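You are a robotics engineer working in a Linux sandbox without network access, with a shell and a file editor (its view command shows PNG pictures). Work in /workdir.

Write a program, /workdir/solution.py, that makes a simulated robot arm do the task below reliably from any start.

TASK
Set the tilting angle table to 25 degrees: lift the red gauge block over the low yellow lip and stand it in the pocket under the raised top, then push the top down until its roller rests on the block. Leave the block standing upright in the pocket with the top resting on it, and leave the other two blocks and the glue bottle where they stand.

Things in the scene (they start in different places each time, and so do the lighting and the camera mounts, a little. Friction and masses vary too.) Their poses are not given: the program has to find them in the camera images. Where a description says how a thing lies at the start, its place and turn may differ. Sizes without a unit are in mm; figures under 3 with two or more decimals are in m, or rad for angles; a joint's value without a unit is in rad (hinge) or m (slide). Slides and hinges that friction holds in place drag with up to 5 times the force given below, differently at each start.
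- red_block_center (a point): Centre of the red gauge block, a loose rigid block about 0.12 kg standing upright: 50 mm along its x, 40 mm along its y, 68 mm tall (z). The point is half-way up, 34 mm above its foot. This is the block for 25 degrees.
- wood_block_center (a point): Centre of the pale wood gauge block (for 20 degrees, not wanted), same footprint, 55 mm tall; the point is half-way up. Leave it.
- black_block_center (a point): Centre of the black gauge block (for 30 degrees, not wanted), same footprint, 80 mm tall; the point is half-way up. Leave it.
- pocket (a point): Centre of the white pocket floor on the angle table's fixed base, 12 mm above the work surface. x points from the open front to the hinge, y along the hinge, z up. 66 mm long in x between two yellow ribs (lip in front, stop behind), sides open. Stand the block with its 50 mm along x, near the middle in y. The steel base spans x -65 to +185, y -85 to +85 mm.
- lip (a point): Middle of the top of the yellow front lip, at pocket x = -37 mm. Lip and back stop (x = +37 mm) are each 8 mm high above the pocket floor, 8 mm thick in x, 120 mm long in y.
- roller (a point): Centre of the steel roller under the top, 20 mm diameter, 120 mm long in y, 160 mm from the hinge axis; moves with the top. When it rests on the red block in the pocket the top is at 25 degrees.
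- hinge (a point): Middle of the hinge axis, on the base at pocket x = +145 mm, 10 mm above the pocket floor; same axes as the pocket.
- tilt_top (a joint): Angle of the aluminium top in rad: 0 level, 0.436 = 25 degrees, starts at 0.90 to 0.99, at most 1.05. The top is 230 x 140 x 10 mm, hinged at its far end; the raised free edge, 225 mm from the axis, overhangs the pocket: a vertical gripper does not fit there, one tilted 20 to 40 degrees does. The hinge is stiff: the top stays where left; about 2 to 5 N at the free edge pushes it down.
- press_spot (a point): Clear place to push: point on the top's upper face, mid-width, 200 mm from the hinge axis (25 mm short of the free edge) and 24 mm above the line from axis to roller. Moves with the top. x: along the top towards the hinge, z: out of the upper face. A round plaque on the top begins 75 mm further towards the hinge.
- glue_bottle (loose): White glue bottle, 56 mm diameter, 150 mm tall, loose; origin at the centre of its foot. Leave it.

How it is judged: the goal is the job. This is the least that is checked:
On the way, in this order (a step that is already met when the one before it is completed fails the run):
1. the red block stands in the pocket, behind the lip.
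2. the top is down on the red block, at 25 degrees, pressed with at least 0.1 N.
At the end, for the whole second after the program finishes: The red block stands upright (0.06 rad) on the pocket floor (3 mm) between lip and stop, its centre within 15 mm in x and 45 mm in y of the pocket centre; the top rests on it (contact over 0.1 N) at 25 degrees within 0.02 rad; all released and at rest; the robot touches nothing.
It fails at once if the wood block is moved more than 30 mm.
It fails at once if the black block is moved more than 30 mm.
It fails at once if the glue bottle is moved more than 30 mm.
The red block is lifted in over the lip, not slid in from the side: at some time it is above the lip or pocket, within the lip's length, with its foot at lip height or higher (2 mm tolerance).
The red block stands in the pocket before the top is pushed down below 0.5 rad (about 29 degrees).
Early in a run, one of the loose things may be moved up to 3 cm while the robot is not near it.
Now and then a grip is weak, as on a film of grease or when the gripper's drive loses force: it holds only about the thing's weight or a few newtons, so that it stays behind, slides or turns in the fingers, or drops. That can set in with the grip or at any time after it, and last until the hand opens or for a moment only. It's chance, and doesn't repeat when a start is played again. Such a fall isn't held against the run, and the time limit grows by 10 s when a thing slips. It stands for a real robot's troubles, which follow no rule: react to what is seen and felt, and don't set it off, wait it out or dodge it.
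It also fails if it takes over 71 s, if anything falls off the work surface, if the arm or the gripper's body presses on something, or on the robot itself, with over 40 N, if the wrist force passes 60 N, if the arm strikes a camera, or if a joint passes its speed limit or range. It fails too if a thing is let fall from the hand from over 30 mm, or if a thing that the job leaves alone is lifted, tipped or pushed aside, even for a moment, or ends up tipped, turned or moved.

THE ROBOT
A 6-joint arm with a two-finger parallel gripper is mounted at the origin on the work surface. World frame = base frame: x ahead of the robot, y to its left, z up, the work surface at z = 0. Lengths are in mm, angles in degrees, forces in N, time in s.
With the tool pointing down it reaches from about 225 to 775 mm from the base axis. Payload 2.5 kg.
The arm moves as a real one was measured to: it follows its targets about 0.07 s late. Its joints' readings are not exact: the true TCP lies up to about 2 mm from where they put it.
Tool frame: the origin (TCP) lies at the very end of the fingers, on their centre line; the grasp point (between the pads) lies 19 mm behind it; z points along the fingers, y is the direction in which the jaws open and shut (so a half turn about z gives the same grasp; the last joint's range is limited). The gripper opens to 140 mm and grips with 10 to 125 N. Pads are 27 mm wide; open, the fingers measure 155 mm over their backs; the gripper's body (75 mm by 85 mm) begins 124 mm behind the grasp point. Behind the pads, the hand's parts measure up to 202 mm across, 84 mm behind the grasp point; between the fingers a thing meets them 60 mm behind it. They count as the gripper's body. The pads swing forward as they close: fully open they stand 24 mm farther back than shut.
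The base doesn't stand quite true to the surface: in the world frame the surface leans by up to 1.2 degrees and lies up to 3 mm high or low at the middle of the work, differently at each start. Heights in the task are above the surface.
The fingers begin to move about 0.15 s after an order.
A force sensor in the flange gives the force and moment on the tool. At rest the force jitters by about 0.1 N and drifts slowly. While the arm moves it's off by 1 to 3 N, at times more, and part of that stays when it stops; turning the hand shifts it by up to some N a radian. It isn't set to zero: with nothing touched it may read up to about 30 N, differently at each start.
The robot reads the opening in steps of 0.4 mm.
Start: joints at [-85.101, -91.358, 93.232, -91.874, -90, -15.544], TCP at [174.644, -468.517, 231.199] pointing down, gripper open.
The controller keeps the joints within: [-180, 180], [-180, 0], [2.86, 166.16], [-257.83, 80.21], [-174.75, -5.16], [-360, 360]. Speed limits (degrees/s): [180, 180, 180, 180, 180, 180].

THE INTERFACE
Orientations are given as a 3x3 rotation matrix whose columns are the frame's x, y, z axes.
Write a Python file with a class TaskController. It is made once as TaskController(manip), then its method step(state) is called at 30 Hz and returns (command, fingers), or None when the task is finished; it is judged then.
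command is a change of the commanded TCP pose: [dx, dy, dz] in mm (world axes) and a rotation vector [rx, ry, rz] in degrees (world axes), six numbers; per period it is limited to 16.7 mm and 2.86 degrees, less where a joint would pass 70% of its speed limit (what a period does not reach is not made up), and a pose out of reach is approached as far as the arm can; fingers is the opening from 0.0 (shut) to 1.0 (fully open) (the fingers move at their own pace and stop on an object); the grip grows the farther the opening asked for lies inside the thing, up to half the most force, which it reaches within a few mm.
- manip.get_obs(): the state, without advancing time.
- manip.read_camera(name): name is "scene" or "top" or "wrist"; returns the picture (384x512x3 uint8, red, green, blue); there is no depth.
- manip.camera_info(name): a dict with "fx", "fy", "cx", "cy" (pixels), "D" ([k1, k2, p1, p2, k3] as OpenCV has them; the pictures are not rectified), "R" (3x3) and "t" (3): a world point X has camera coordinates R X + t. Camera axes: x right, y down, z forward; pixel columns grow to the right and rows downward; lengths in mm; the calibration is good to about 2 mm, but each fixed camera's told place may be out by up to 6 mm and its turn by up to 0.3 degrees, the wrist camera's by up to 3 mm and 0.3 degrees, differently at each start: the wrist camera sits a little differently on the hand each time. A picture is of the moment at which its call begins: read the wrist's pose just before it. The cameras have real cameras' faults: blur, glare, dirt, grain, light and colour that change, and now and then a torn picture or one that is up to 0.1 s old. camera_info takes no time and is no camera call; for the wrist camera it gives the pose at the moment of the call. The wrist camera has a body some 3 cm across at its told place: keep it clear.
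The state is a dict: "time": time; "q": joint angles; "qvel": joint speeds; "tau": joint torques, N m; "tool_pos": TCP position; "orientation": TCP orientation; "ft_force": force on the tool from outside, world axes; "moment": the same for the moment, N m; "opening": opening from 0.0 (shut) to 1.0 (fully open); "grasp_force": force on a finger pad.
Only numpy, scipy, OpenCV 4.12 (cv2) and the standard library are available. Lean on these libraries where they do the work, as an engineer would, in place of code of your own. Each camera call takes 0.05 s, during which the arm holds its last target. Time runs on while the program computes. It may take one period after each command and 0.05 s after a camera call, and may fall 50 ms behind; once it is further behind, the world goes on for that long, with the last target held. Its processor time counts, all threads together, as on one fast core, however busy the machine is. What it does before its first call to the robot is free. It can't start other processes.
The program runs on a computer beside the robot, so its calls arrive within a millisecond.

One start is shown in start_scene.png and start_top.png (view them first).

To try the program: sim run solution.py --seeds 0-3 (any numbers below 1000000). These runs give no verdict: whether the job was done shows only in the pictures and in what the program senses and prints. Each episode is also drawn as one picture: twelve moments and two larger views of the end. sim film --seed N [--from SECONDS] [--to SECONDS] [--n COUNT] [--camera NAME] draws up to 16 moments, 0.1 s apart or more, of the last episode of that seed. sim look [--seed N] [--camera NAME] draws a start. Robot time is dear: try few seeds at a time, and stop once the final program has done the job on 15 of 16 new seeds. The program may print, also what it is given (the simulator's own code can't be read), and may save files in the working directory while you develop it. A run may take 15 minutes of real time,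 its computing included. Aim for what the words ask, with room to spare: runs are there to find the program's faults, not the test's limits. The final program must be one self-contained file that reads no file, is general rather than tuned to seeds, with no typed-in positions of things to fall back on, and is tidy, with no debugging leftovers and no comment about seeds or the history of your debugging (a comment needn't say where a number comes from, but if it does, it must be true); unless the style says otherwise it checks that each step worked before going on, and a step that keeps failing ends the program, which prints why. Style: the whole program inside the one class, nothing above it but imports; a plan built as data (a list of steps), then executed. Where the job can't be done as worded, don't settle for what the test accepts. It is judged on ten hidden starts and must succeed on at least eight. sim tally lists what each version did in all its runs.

View /workdir/start_scene.png

View /workdir/start_top.png

```bash
cd /workdir; ls -la; sim --help; nproc; python3 -V; python3 -c "import matplotlib, PIL"
```

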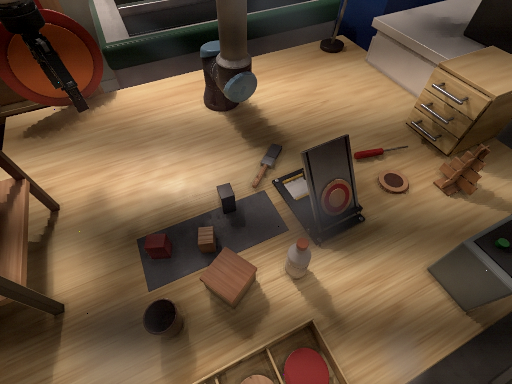

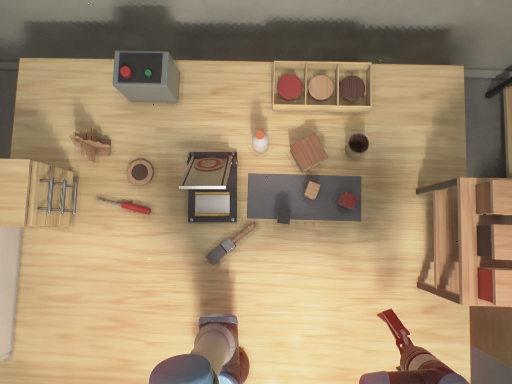

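```text
total 532
drwxr-xr-x  3 agent agent   4096 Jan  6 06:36 .
drwxr-xr-x 23 root  root    4096 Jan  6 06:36 ..
drwxr-xr-x  2 agent agent   4096 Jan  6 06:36 pics
-rw-r--r--  1 agent agent 293710 Jan  1  1970 start_scene.png
-rw-r--r--  1 agent agent 233895 Jan  1  1970 start_top.png
usage: sim [-h] {run,look,film,tally} ...

positional arguments:
  {run,look,film,tally}

options:
  -h, --help            show this help message and exit
4
Python 3.13.15
Traceback (most recent call last):
  File "<string>", line 1, in <module>
    import matplotlib, PIL
ModuleNotFoundError: No module named 'matplotlib'
```

```bash
cd /workdir; for c in run look film tally; do sim $c --help; done; ls pics; sim tally
```

```text
usage: sim run [-h] [--seeds SEEDS] [--film] program

positional arguments:
  program

options:
  -h, --help     show this help message and exit
  --seeds SEEDS
  --film
usage: sim look [-h] [--seed SEED] [--camera CAMERA]

options:
  -h, --help       show this help message and exit
  --seed SEED
  --camera CAMERA
usage: sim film [-h] [--seed SEED] [--from START] [--to STOP] [--n N]
                [--camera CAMERA]

options:
  -h, --help       show this help message and exit
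  --seed SEED
  --from START
  --to STOP
  --n N
  --camera CAMERA
usage: sim tally [-h] [program]

positional arguments:
  program

options:
  -h, --help  show this help message and exit
no runs yet
```

```bash
cd /workdir; for s in 1 2 3 4 5 6 7 8; do sim look --seed $s --camera top; sim look --seed $s --camera scene; done; sim look --seed 1 --camera wrist; ls pics
```

```text
picture: /workdir/pics/look_1.png
picture: /workdir/pics/look_2.png
picture: /workdir/pics/look_3.png
picture: /workdir/pics/look_4.png
picture: /workdir/pics/look_5.png
picture: /workdir/pics/look_6.png
picture: /workdir/pics/look_7.png
picture: /workdir/pics/look_8.png
picture: /workdir/pics/look_9.png
picture: /workdir/pics/look_10.png
picture: /workdir/pics/look_11.png
picture: /workdir/pics/look_12.png
picture: /workdir/pics/look_13.png
picture: /workdir/pics/look_14.png
picture: /workdir/pics/look_15.png
picture: /workdir/pics/look_16.png
picture: /workdir/pics/look_17.png
look_1.png
look_10.png
look_11.png
look_12.png
look_13.png
look_14.png
look_15.png
look_16.png
look_17.png
look_2.png
look_3.png
look_4.png
look_5.png
look_6.png
look_7.png
look_8.png
look_9.png
```

```bash
cd /workdir; python3 -c "
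import cv2,numpy as np
ims=[cv2.imread(f'pics/look_{i}.png') for i in range(1,18)]
print(ims[0].shape)
for k,name in ((0,'top'),(1,'scene')):
    L=ims[k:16:2]
    cv2.imwrite(f'm_{name}.png',np.vstack([np.hstack(L[i:i+3]+[np.zeros_like(L[0])]*(3-len(L[i:i+3]))) for i in (0,3,6)]))
"
```

View /workdir/m_top.png

View /workdir/m_scene.png

View /workdir/pics/look_17.png

```text
(384, 512, 3)
```

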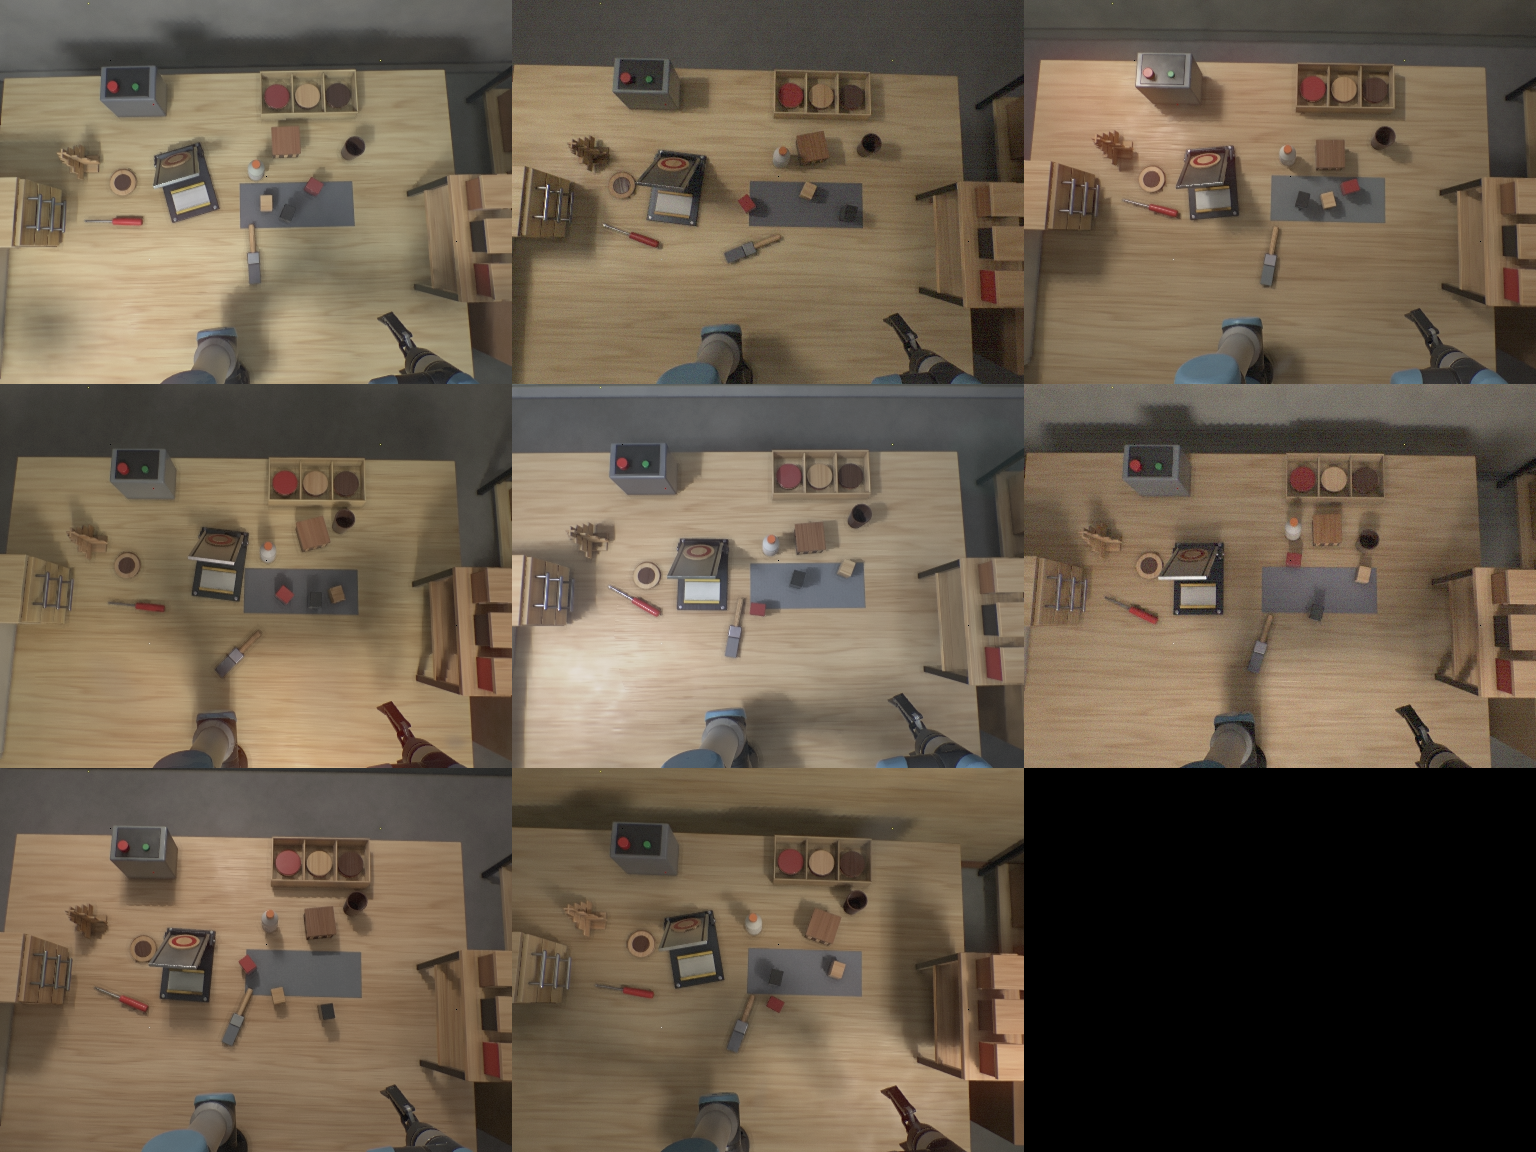

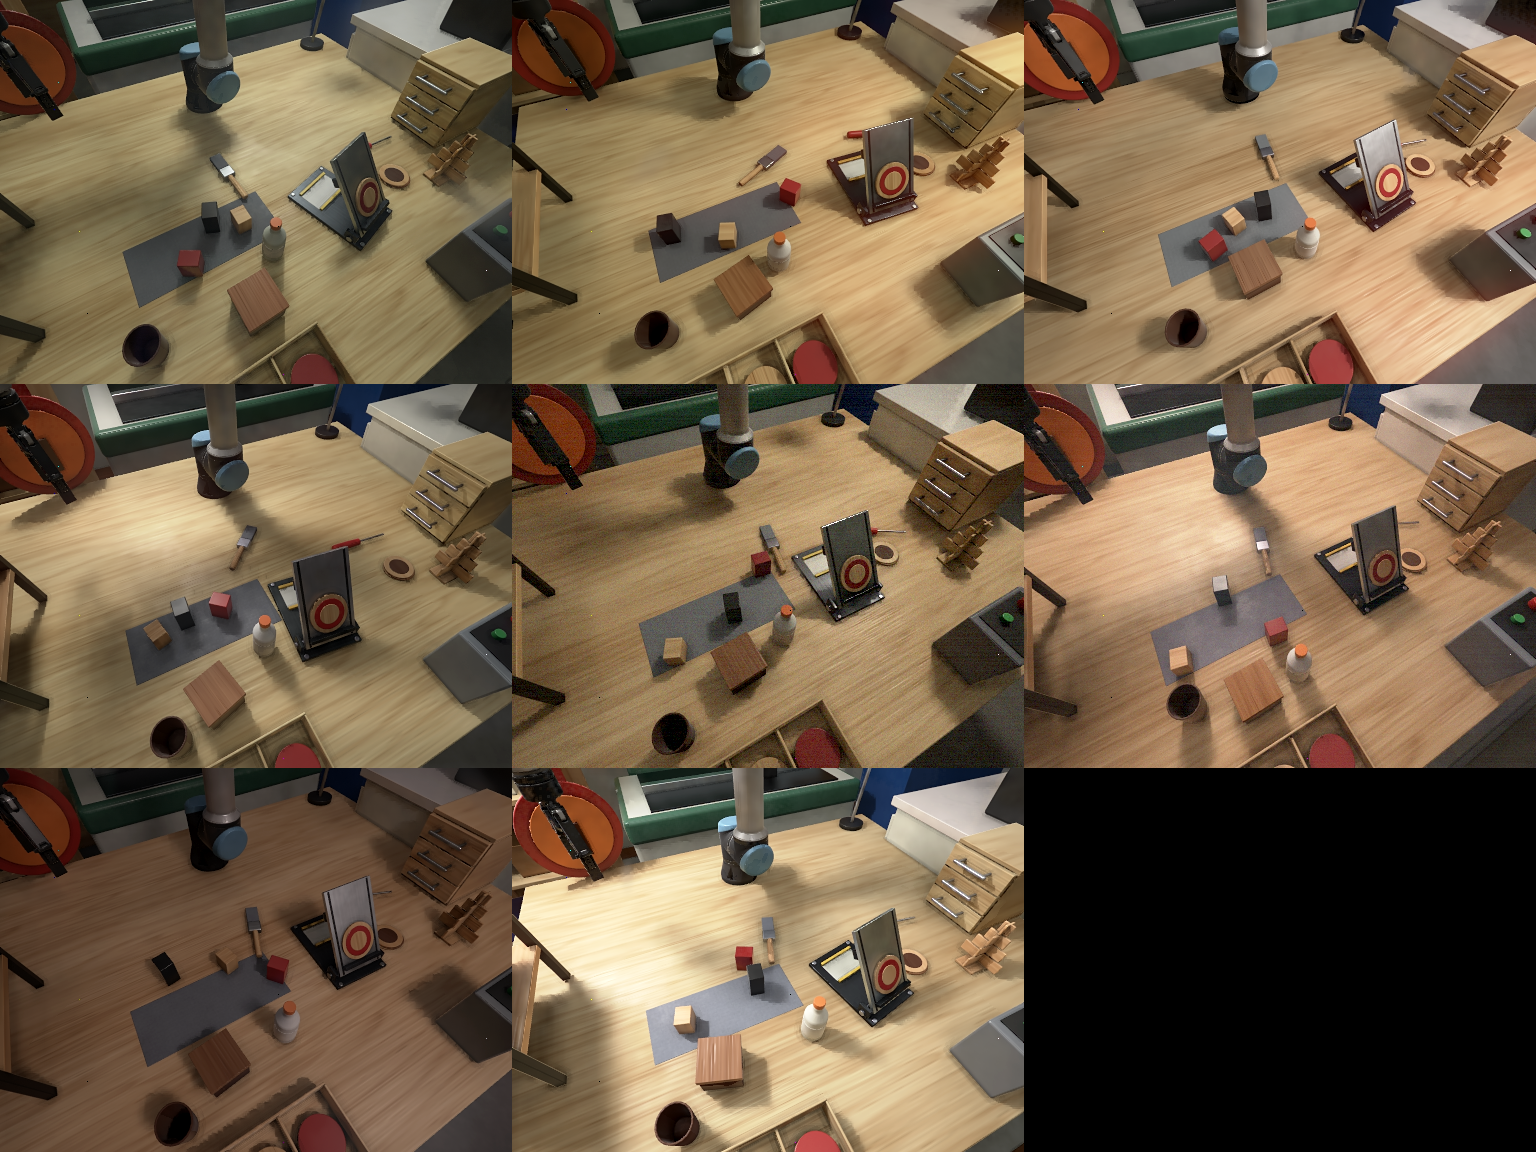

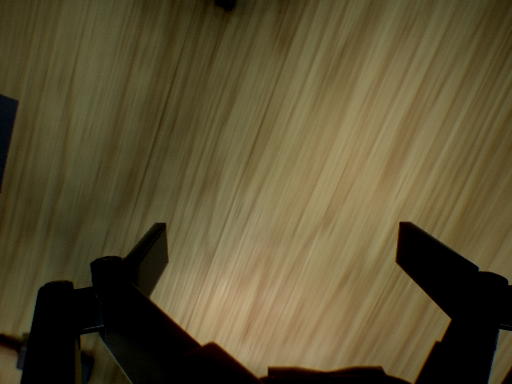

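```bash
cd /workdir; mkdir -p dev data; cat > dev/p0.py <<'E'
import numpy as np, pickle
class TaskController:
    def __init__(s,m):
        s.m=m
    def step(s,st):
        np.set_printoptions(precision=3,suppress=True)
        print(st)
        for n in ('scene','top','wrist'):
            c=s.m.camera_info(n); print(n,c); R=np.array(c['R']);t=np.array(c['t']); print('C',-R.T@t)
        T=np.array(st['orientation']); print('cam in tool',T.T@(-R.T@t-st['tool_pos']), T.T@R.T)
        return None
E
sim run dev/p0.py --seeds 1
```

```text
seed 1: ran (1.3 s)
  peaks (forces smoothed over 0.04 s; joint_speed as a share of its limit): {'wrist_N': 0.02, 'joint_speed': 0.0}
  printed:
    {'time': 0.0, 'q': array([-85.101, -91.358,  93.232, -91.874, -90.   , -15.544]), 'qvel': array([-0.022,  0.014, -0.058,  0.007,  0.041,  0.043]), 'tau': array([  0.446, -22.581, -23.66 ,  -2.694,   0.091,   0.058]), 'tool_pos': array([ 174.644, -468.517,  231.199]), 'orientation': array([[ 0.349, -0.937, -0.   ],
           [-0.937, -0.349, -0.   ],
           [ 0.   ,  0.   , -1.   ]]), 'ft_force': array([ 0.588, -4.904, -2.075]), 'moment': array([0.017, 0.004, 0.008]), 'grasp_force': 0.0, 'opening': 0.9987642857142857}
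    scene {'fx': 269.36888888888893, 'fy': 269.36888888888893, 'cx': 255.5, 'cy': 191.5, 'D': array([ 0.003, -0.   ,  0.   ,  0.   ,  0.   ]), 'R': array([[ 0.501,  0.866, -0.002],
           [ 0.681, -0.395, -0.617],
           [-0.535,  0.307, -0.787]]), 't': array([-209.896, -364.077, 1106.748])}
    C [ 945.026 -302.059  645.898]
    top {'fx': 369.616, 'fy': 369.728, 'cx': 258.42266666666666, 'cy': 193.20133333333334, 'D': array([ 0.006, -0.044, -0.   , -0.   ,  0.03 ]), 'R': array([[-0.02 , -1.   , -0.002],
           [-0.992,  0.02 , -0.125],
           [ 0.125, -0.   , -0.992]]), 't': array([ -95.674,  613.997, 1224.516])}
    C [ 453.984 -107.528 1291.48 ]
    wrist {'fx': 348.384, 'fy': 347.424, 'cx': 248.82800000000003, 'cy': 193.676, 'D': array([-0.051,  0.055, -0.001,  0.   , -0.018]), 'R': array([[-0.937, -0.35 , -0.001],
           [-0.341,  0.912,  0.227],
           [-0.079,  0.213, -0.974]]), 't': array([ 23.149, 456.475, 573.699])}
    C [ 222.304 -530.504  455.173]
    cam in tool [  74.73   -23.007 -223.974] [[ 0.    -0.974 -0.227]
     [ 1.     0.    -0.001]
     [ 0.001 -0.227  0.974]]
1 run
```

```bash
cd /workdir; cat > dev/fk.py <<'E'
import numpy as np
np.set_printoptions(precision=3,suppress=True)
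q=np.radians([-85.101, -91.358, 93.232, -91.874, -90, -15.544])
for d,a in (([162.5,0,0,133.3,99.7,99.6],[0,-425,-392.2,0,0,0]),([89.159,0,0,109.15,94.65,82.3],[0,-425,-392.25,0,0,0]),([163,0,0,134,100,100],[0,-425,-392,0,0,0])):
    T=np.diag([-1.,-1,1,1])
    for qi,di,ai,al in zip(q,d,a,np.radians([90,0,0,90,-90,0])):
        c,s,ca,sa=np.cos(qi),np.sin(qi),np.cos(al),np.sin(al)
        T=T@np.array([[c,-s*ca,s*sa,ai*c],[s,c*ca,-c*sa,ai*s],[0,sa,ca,di],[0,0,0,1]])
    print(T)
E
python3 dev/fk.py
cat > dev/p1.py <<'E'
import numpy as np, pickle
class TaskController:
    def __init__(s,m):
        s.m=m
    def step(s,st):
        d={n:(s.m.camera_info(n),[s.m.read_camera(n) for _ in range(3)]) for n in ('top','scene')}
        k='%d'%abs(d['top'][0]['t'][0]*1000); print(k)
        pickle.dump(d,open(f'/workdir/data/fix_{k}.pkl','wb'))
        return None
E
sim run dev/p1.py --seeds 0-15 | grep -A0 -E "^seed|^    [0-9]" | paste - - | tee data/keys.txt
```

```text
[[  -0.937   -0.349    0.     173.943]
 [  -0.349    0.937   -0.    -468.475]
 [  -0.      -0.      -1.     474.955]
 [   0.       0.       0.       1.   ]]
[[  -0.937   -0.349    0.     149.454]
 [  -0.349    0.937   -0.    -465.555]
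 [  -0.      -0.      -1.     418.912]
 [   0.       0.       0.       1.   ]]
[[  -0.937   -0.349    0.     174.649]
 [  -0.349    0.937   -0.    -468.515]
 [  -0.      -0.      -1.     475.062]
 [   0.       0.       0.       1.   ]]
seed 0: ran (1.6 s)	--
    118696	seed 1: ran (1.6 s)
--	    95673
seed 2: ran (1.6 s)	--
    133156	seed 3: ran (1.6 s)
--	    109665
seed 4: ran (1.6 s)	--
    108916	seed 5: ran (1.6 s)
--	    111724
seed 6: ran (1.6 s)	--
    133002	seed 7: ran (1.6 s)
--	    115029
seed 8: ran (1.6 s)	--
    146831	seed 9: ran (1.6 s)
--	    99186
seed 10: ran (1.6 s)	--
    141327	seed 11: ran (1.6 s)
--	    95891
seed 12: ran (1.6 s)	--
    123222	seed 13: ran (1.6 s)
--	    103036
seed 14: ran (1.6 s)	--
    132691	seed 15: ran (1.6 s)
--	    106020
```

```bash
cd /workdir; cat > dev/u.py <<'E'
import numpy as np, cv2, pickle, re
np.set_printoptions(precision=2,suppress=True,linewidth=160)
keys=re.findall(r'\b\d{5,6}\b',open('/workdir/data/keys.txt').read())
def load(s): return pickle.load(open(f'/workdir/data/fix_{keys[s]}.pkl','rb'))
def proj(c,P):
    P=np.asarray(P,float); X=P@np.asarray(c['R']).T+c['t']; x,y=X[...,0]/X[...,2],X[...,1]/X[...,2]
    k1,k2,p1,p2,k3=c['D']; r=x*x+y*y; g=1+r*(k1+r*(k2+r*k3))
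    return np.stack([c['fx']*(x*g+2*p1*x*y+p2*(r+2*x*x))+c['cx'],c['fy']*(y*g+p1*(r+2*y*y)+2*p2*x*y)+c['cy']],-1)
def ortho(c,im,z,res=2,xr=(800,300),yr=(330,-480)):
    X,Y=np.meshgrid(np.arange(xr[0],xr[1],-res),np.arange(yr[0],yr[1],-res),indexing='ij')
    uv=proj(c,np.stack([X,Y,X*0+z],-1)).astype('f')
    return cv2.remap(im,uv[...,0],uv[...,1],cv2.INTER_CUBIC)
def mont(L,n,f):
    L=list(L)+[np.zeros_like(L[0])]*(-len(L)%n)
    cv2.imwrite(f,np.vstack([np.hstack(L[i:i+n]) for i in range(0,len(L),n)])[...,::-1])
E
cd dev; python3 -c "
from u import *
L=[];M=[]
for s in range(16):
    d=load(s); c,ims=d['top']; L.append(ortho(c,np.median(ims,0).astype('u1'),12))
    c,ims=d['scene']; M.append(ortho(c,np.median(ims,0).astype('u1'),12))
mont(L,4,'../m.png');mont(M,4,'../m2.png')"
```

View /workdir/m.png

View /workdir/m2.png

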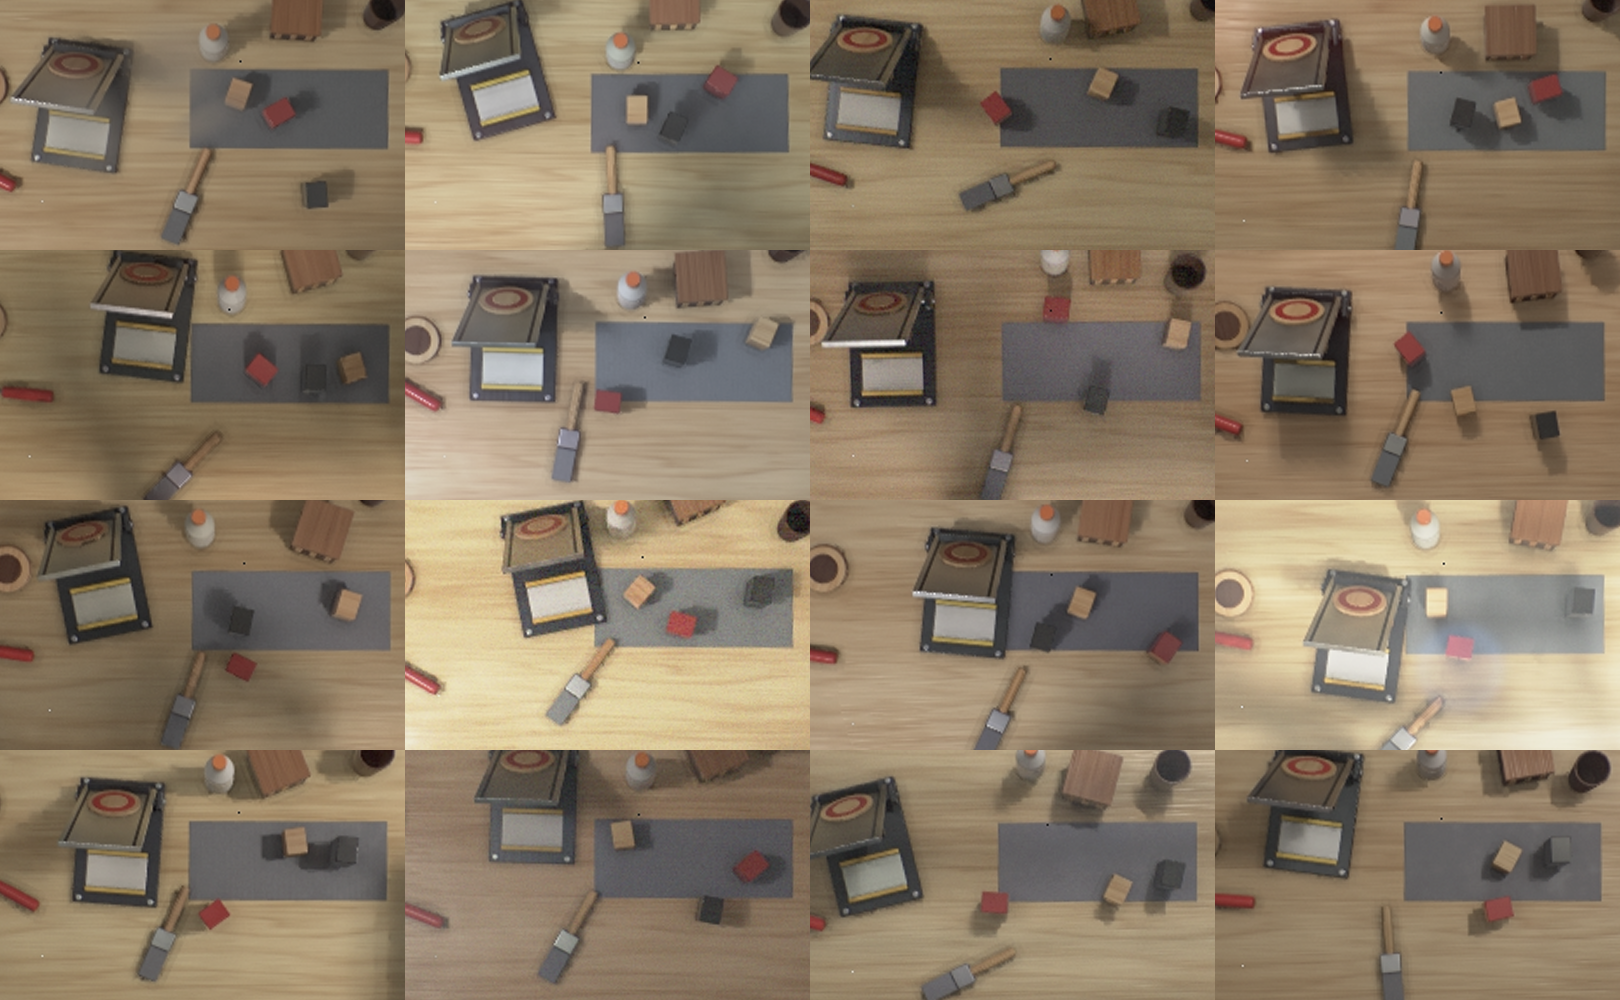

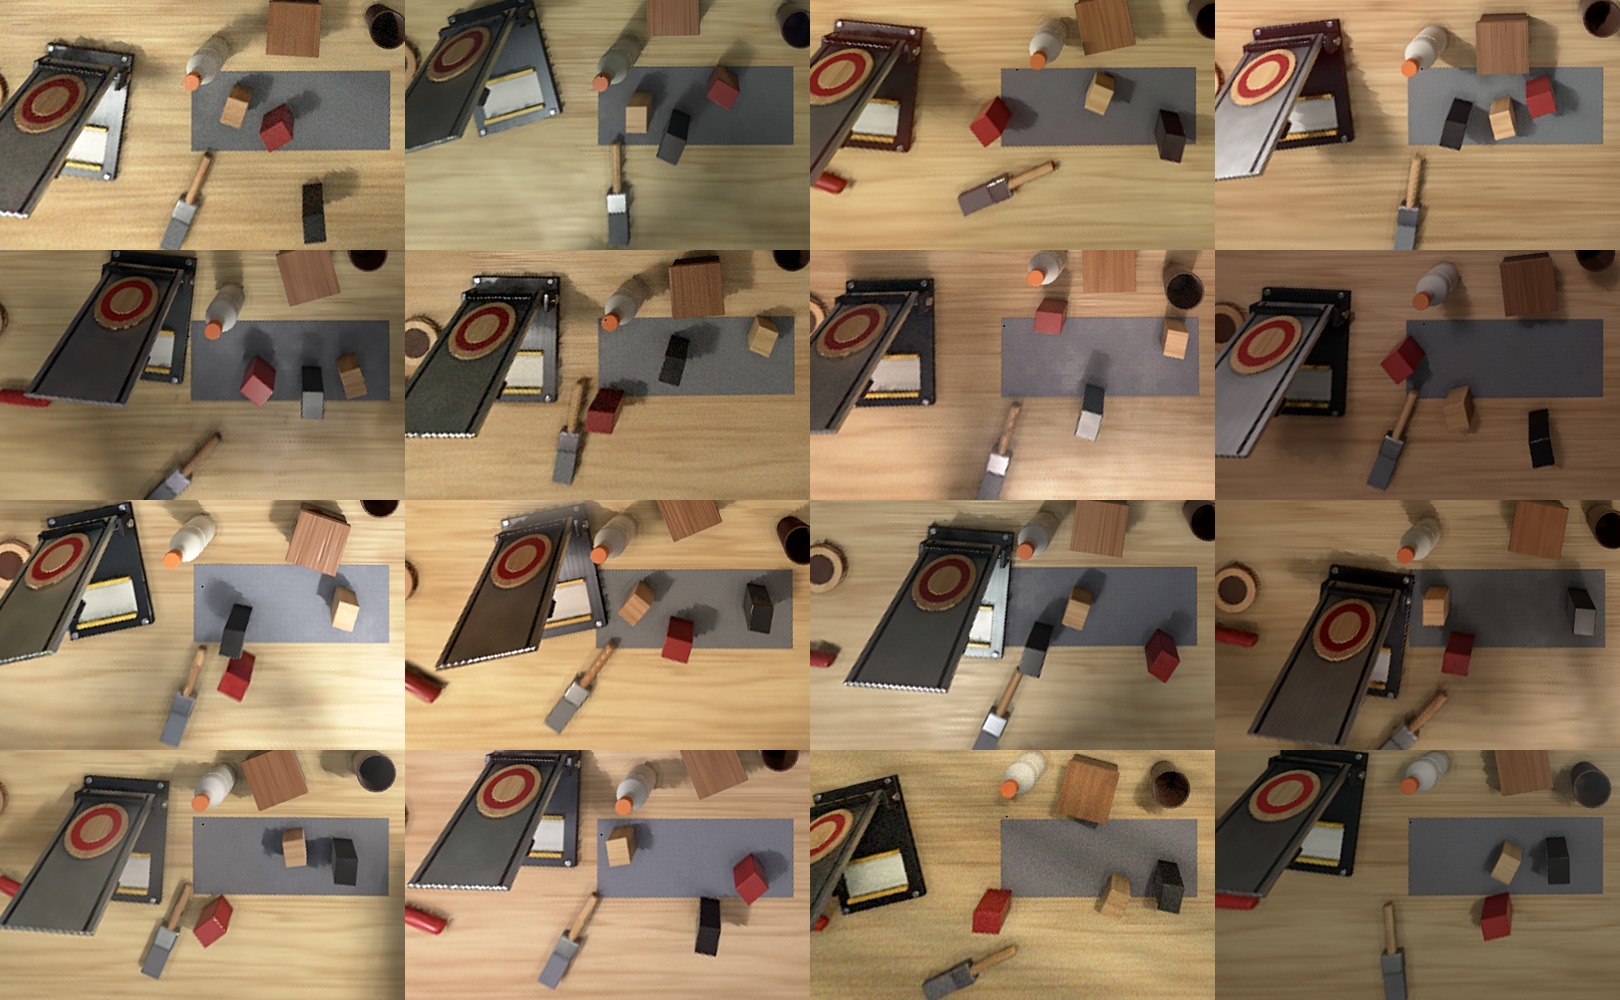

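```bash
cd /workdir/dev; cat > c1.py <<'E'
from u import *
import time
RES=3.
def ortho2(c,im,z):
    X,Y=np.meshgrid(np.arange(150,900,RES),np.arange(-600,600,RES),indexing='ij')
    uv=proj(c,np.stack([X,Y,X*0+z],-1)).astype('f')
    return cv2.remap(im,uv[...,0],uv[...,1],cv2.INTER_LINEAR),X,Y
def red(im):
    r,g,b=cv2.split(im.astype('f')); return (r-2*g+b)/(r+g+b+30)
def disc(r0,r1,n=25):
    a=np.hypot(*np.mgrid[-n:n+1,-n:n+1])*RES; k=((a>=r0)&(a<r1)).astype('f'); return k/k.sum()
def peaks(S,X,Y,n=2):
    S=S.copy();o=[]
    for _ in range(n):
        i=np.unravel_index(S.argmax(),S.shape); o.append((X[i],Y[i],S[i])); S[np.hypot(X-X[i],Y-Y[i])<50]=-9
    return np.array(o).ravel()
for s in range(16):
    d=load(s); im={n:np.median(d[n][1],0).astype('u1') for n in d}
    S=[]
    for n,k in (('top',disc(0,20)-disc(38,55)),('scene',disc(0,24)-disc(52,70))):
        o,X,Y=ortho2(d[n][0],red(im[n]),45); S.append(cv2.filter2D(o,-1,k))
    a=peaks(np.minimum(*S),X,Y)
    # cap
    S=[]
    for n in ('top','scene'):
        r,g,b=cv2.split(im[n].astype('f')); f=np.minimum((r-g),2*(g-b))/(r+g+b+30)
        o,X,Y=ortho2(d[n][0],f,142); S.append(cv2.filter2D(cv2.dilate(o,np.ones((3,3))),-1,disc(0,12)-disc(22,34)))
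    cap=peaks(np.minimum(*S),X,Y)
    t0=time.time()
    r,g,b=cv2.split(im['top'].astype('f'))
    F=[ortho2(d['top'][0],f,16)[0] for f in (np.log(r+g+b+30),(g-b)/(r+g+b+30))]
    best=np.full(X.shape,-9.);by=X*0;n=30
    gx,gy=np.mgrid[-n:n+1,-n:n+1]*RES
    for yaw in range(-48,49,4):
        c,si=np.cos(np.radians(yaw)),np.sin(np.radians(yaw)); x,y=c*gx+si*gy,-si*gx+c*gy
        m=((x>-63)&(x<50)&(abs(y)<82)).astype('f'); ins=(abs(x)<41)&(abs(y)<60)
        sc=0
        for f,t in zip(F,(ins,ins&(abs(x)>33))):
            t=cv2.GaussianBlur(t.astype('f'),(0,0),.8); t=(t-(t*m).sum()/m.sum())*m; t/=np.linalg.norm(t)
            mu=cv2.filter2D(f,-1,m); var=cv2.filter2D(f*f,-1,m)-mu*mu/m.sum()
            sc=sc+cv2.filter2D(f,-1,t)/np.sqrt(np.maximum(var,0)+1e-2)/2
        by[sc>best]=yaw; best=np.maximum(best,sc)
    print(s,a,cap,peaks(best,X,Y),by.flat[best.argmax()],round(time.time()-t0,2))
E
python3 c1.py
```

```text
0 [ 573.   -225.      0.2   624.    342.      0.05] [705.   -99.     0.11 648.   111.     0.04] [531.   177.     0.89 582.    12.     0.38] -8.0 0.61
1 [ 636.   -297.      0.17  771.   -444.      0.07] [ 696.   -108.      0.12  585.   -135.      0.04] [ 606.    129.      0.92  696.   -207.      0.4 ] 16.0 0.63
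2 [585.   -42.     0.24 450.   273.     0.16] [ 741.   -159.      0.14  687.    159.      0.05] [579.   213.     0.8  534.   369.     0.36] -8.0 0.63
3 [ 621.   -327.      0.23  714.    210.      0.08] [ 720.   -111.      0.13  597.     87.      0.06] [570.   147.     0.82 564.   201.     0.43] 8.0 0.61
4 [ 561.   -189.      0.21  513.    264.      0.18] [ 705.   -132.      0.14  723.     51.      0.05] [609.    42.     0.92 603.    -9.     0.45] -8.0 0.62
5 [495.   -78.     0.18 534.   324.     0.11] [ 711.   -126.      0.12  678.     69.      0.04] [ 564.    117.      0.89  897.   -600.      0.41] -4.0 0.64
6 [ 672.   -156.      0.18  693.    165.      0.05] [ 786.   -156.      0.13  663.    153.      0.03] [552.   165.     0.85 708.   -78.     0.39] 0.0 0.63
7 [600.   -60.     0.22 672.   183.     0.08] [ 747.   -132.      0.11  651.    102.      0.05] [537.   153.     0.81 615.   153.     0.46] -4.0 0.65
8 [ 468.   -147.      0.24  837.   -435.      0.07] [ 738.    -72.      0.13  822.   -402.      0.03] [ 591.   123.     0.9  705.  -444.     0.4] 12.0 0.66
9 [ 552.   -216.      0.24  441.    282.      0.14] [ 753.   -102.      0.14  747.   -444.      0.06] [606.    21.     0.9  723.    39.     0.38] 12.0 0.68
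10 [ 504.   -372.      0.16  495.    306.      0.16] [ 747.   -141.      0.14  672.     33.      0.05] [ 555.     21.      0.89  441.   -525.      0.42] -4.0 0.64
11 [ 504.   -156.      0.14  525.    276.      0.1 ] [732.   -90.     0.11 579.    -3.     0.03] [ 468.     45.      0.81  621.   -528.      0.44] -8.0 0.68
12 [ 474.   -102.      0.27  528.    297.      0.09] [ 741.   -105.      0.14  669.    102.      0.04] [ 555.     96.      0.89  702.   -339.      0.38] -4.0 0.65
13 [ 567.   -357.      0.18  468.    279.      0.09] [ 750.   -141.      0.12  597.   -102.      0.05] [642.    78.     0.82 783.   -93.     0.4 ] -4.0 0.63
14 [495.   -39.     0.21 462.   294.     0.07] [ 771.   -108.      0.13  669.    192.      0.05] [549.   201.     0.88 543.   423.     0.37] 12.0 0.62
15 [ 480.   -231.      0.2   504.    276.      0.16] [ 771.   -105.      0.11  735.    135.      0.04] [621.   141.     0.87 612.    90.     0.38] -8.0 0.62
```

```bash
cd /workdir/dev; cat > c2.py <<'E'
exec(open('c1.py').read().split('for s in range(16)')[0])
for s in range(16):
    d=load(s); im={n:np.median(d[n][1],0).astype('u1') for n in d}
    S=[]
    for n,a,b in (('top',12,52),('scene',12,70)):
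        o,X,Y=ortho2(d[n][0],red(im[n]),45); o=cv2.GaussianBlur(o,(0,0),1.3)
        S.append(cv2.erode(o,(disc(0,a)>0).astype('u1'))-cv2.dilate(o,(disc(b,b+5)>0).astype('u1')))
    print(s,peaks(S[0],X,Y),peaks(np.minimum(*S),X,Y),peaks(S[0]+S[1],X,Y))
E
python3 c2.py
```

```text
0 [ 576.   -231.      0.19  450.    336.      0.06] [ 573.   -225.      0.19  633.    354.      0.02] [ 573.   -228.      0.4   621.    345.      0.05]
1 [ 639.   -294.      0.15  525.    339.      0.11] [ 639.   -294.      0.15  759.   -438.      0.06] [ 633.   -303.      0.37  756.   -441.      0.16]
2 [579.   -45.     0.21 453.   297.     0.04] [ 579.    -45.      0.21  786.   -474.      0.02] [ 579.    -48.      0.53  753.   -459.      0.09]
3 [ 621.   -330.      0.22  633.    348.      0.06] [ 621.   -327.      0.22  792.   -435.      0.05] [ 618.   -321.      0.49  798.   -432.      0.13]
4 [ 561.   -186.      0.2   180.   -546.      0.15] [ 570.   -186.      0.17  660.    351.      0.06] [ 567.   -186.      0.35  180.   -546.      0.15]
5 [ 495.    -75.      0.17  735.   -126.      0.06] [ 495.    -75.      0.17  843.   -546.     -0.  ] [495.   -75.     0.39 669.   -90.     0.04]
6 [ 684.   -168.      0.18  810.   -162.      0.05] [ 672.   -165.      0.15  753.   -426.      0.  ] [ 675.   -168.      0.31  756.   -426.      0.02]
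7 [ 597.    -63.      0.22  825.   -417.      0.07] [ 597.    -63.      0.22  888.   -570.     -0.  ] [ 600.    -60.      0.53  825.   -417.      0.03]
8 [ 468.   -150.      0.22  180.   -558.      0.12] [ 468.   -150.      0.22  822.   -417.      0.05] [ 468.   -150.      0.56  813.   -429.      0.13]
9 [ 555.   -216.      0.22  777.   -102.      0.07] [ 555.   -216.      0.22  642.    342.      0.05] [ 552.   -222.      0.56  645.    339.      0.13]
10 [ 513.   -378.      0.14  492.    318.      0.07] [ 513.   -378.      0.14  666.    291.      0.05] [ 504.   -372.      0.44  771.   -471.      0.13]
11 [ 507.   -150.      0.14  759.    -87.      0.07] [ 507.   -150.      0.14  768.   -438.      0.01] [ 507.   -150.      0.42  747.   -474.      0.14]
12 [ 474.   -102.      0.24  783.   -411.      0.14] [ 474.   -105.      0.22  783.   -432.      0.03] [ 474.   -102.      0.46  783.   -411.      0.17]
13 [ 570.   -363.      0.17  774.   -144.      0.03] [ 570.   -363.      0.17  372.     36.      0.  ] [ 567.   -357.      0.41  492.    285.      0.09]
14 [ 492.    -36.      0.18  795.   -111.      0.06] [492.   -36.     0.18 615.   468.     0.01] [ 492.    -45.      0.49  753.   -393.      0.11]
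15 [ 480.   -228.      0.18  498.    294.      0.12] [ 480.   -228.      0.18  630.    348.      0.02] [ 483.   -231.      0.5   630.    348.      0.05]
```

```bash
cd /workdir/dev; cat > p2.py <<'E'
import numpy as np, cv2, pickle
from scipy.spatial.transform import Rotation
K={118696:(0,573,-225,531,177,-8),95673:(1,639,-294,606,129,16),133156:(2,579,-45,579,213,-8),133002:(6,675,-165,552,165,0),115029:(7,597,-63,537,153,-4),95891:(11,507,-150,468,45,-8)}
def rot(p): return Rotation.from_euler('ZYX',[p[3],-p[4],180],degrees=True).as_matrix()
class TaskController:
    def __init__(s,m):
        s.m=m; s.g=s.run(); s.f=1.; s.shots=[]
    def step(s,st):
        s.st=st
        c=next(s.g,None)
        return None if c is None else (c,s.f)
    def move(s,p,v=450,w=70):
        p=np.array(p,float); a=s.p.copy()
        T=max(1.57*np.linalg.norm(p[:3]-a[:3])/v,1.57*np.linalg.norm(p[3:]-a[3:])/w,.4); n=int(T*30)+1
        for i in range(1,n+1):
            b=a+(p-a)*(.5-.5*np.cos(np.pi*i/n))
            c=np.r_[b[:3]-s.p[:3],Rotation.from_matrix(rot(b)@rot(s.p).T).as_rotvec(degrees=True)]
            s.p=b; yield c
        for i in range(9): yield np.zeros(6)
        print(round(s.st['time'],2),(s.st['tool_pos']-p[:3]).round(2),s.st['q'].round(0),s.st['ft_force'].round(1))
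    def shot(s,tag):
        s.shots.append((tag,s.p.copy(),s.m.camera_info('wrist'),[s.m.read_camera('wrist') for _ in range(3)]))
    def run(s):
        k=K[int(abs(s.m.camera_info('top')['t'][0]*1000))]
        R=s.st['orientation']; s.p=np.r_[s.st['tool_pos'],np.degrees(np.arctan2(R[1,0],R[0,0])),0]
        p=np.array([k[3],k[4],12,k[5],30.]); p[:3]-=rot(p)[:,2]*130
        yield from s.move([p[0]-60,p[1]-150,230,p[3],30])
        yield from s.move(p); s.shot('pocket')
        yield from s.move([p[0]-40,p[1]-80,200,p[3],30]); s.shot('pocket')
        yield from s.move([k[1]-10,k[2],200,0,0]); s.shot('over')
        p=np.array([k[1],k[2],34,90,30.]); p[:3]-=rot(p)[:,2]*165; s.f=.42
        yield from s.move(p); s.shot('block')
        pickle.dump(s.shots,open(f'/workdir/data/w_{k[0]}.pkl','wb'))
E
cd ..; sim run dev/p2.py --seeds 0,6,7,11; cd dev; python3 -c "
from u import *
mont([x[3][0] for s in (0,6,7,11) for x in pickle.load(open(f'../data/w_{s}.pkl','rb'))],4,'../m.png')"
```

View /workdir/m.png

```text
seed 0: ran (9.9 s)
  peaks (forces smoothed over 0.04 s; joint_speed as a share of its limit): {'wrist_N': 3.36, 'joint_speed': 0.47}
  printed:
    2.27 [-0.    0.02 -0.01] [ -19. -130.  132. -121.  -84.  -10.] [ -1.8   3.1 -10.8]
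    3.27 [-0.01  0.03 -0.04] [  14. -102.  133. -150. -101.   19.] [ -1.1   2.8 -10.4]
    4.15 [ 0.01 -0.05  0.06] [  -1. -121.  132. -132.  -94.    6.] [ -1.9   3.7 -10.3]
    5.87 [ 0.   -0.02 -0.03] [-35. -76.  81. -95. -90. -35.] [-3.   2.8 -8.2]
    8.45 [ 0.01  0.   -0.02] [ -50.  -54.   52.  -65.  -71. -144.] [-1.2 -3.5 -9.8]
seed 6: ran (9.77 s)
  peaks (forces smoothed over 0.04 s; joint_speed as a share of its limit): {'wrist_N': 3.36, 'joint_speed': 0.52}
  printed:
    2.23 [-0.    0.01 -0.01] [ -28. -128.  130. -119.  -76.  -25.] [-5.3  5.6 -0.5]
    3.23 [-0.02  0.03 -0.05] [   6. -102.  134. -152.  -93.    5.] [-4.8  5.5 -0.1]
    4.12 [ 0.01 -0.05  0.05] [ -11. -121.  132. -131.  -85.   -9.] [-4.9  6.4 -0.5]
    5.73 [ 0.01 -0.01 -0.04] [-25. -65.  66. -91. -90. -25.] [-6.1  5.7  1. ]
    8.32 [ 0.   -0.   -0.02] [ -42.  -45.   38.  -62.  -68. -136.] [-6.   2.6  0.1]
seed 7: ran (9.27 s)
  peaks (forces smoothed over 0.04 s; joint_speed as a share of its limit): {'wrist_N': 3.46, 'joint_speed': 0.6}
  printed:
    2.17 [-0.    0.02 -0.  ] [ -29. -131.  131. -118.  -78.  -22.] [-1.1 -3.3 -0.3]
    3.17 [-0.01  0.03 -0.05] [   7. -104.  135. -151.  -95.    9.] [-0.8 -3.9 -0.2]
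    4.05 [ 0.01 -0.06  0.02] [ -10. -123.  133. -130.  -87.   -5.] [-0.9 -3.3 -0.1]
    5.23 [ 0.02 -0.02 -0.07] [-19. -79.  84. -95. -90. -19.] [-0.9 -3.5  0.8]
    7.82 [ 0.   -0.   -0.01] [ -39.  -65.   71.  -76.  -67. -134.] [-2.1 -5.8  0.6]
seed 11: ran (8.93 s)
  peaks (forces smoothed over 0.04 s; joint_speed as a share of its limit): {'wrist_N': 3.44, 'joint_speed': 0.7}
  printed:
    1.87 [-0.    0.01  0.  ] [ -68. -145.  131.  -93.  -64.  -56.] [-4.6  2.7 -2.4]
    2.87 [-0.18 -0.39  0.25] [ -15. -126.  146. -140.  -87.   -6.] [-4.2  3.  -2.5]
    3.75 [-0.17 -0.53  0.32] [ -45. -143.  138. -109.  -73.  -33.] [-4.1  3.2 -2.9]
    4.9 [-0.15 -0.45  0.23] [-32. -88.  95. -96. -90. -32.] [-2.1  3.4 -3. ]
    7.48 [-0.16 -0.44  0.28] [ -51.  -69.   75.  -72.  -71. -145.] [-3.2  3.6 -2.5]
seed 0 drawn, picture: /workdir/pics/film_21_0.png
seed 6 drawn, picture: /workdir/pics/film_21_6.png
seed 7 drawn, picture: /workdir/pics/film_21_7.png
seed 11 drawn, picture: /workdir/pics/film_21_11.png
4 run
```

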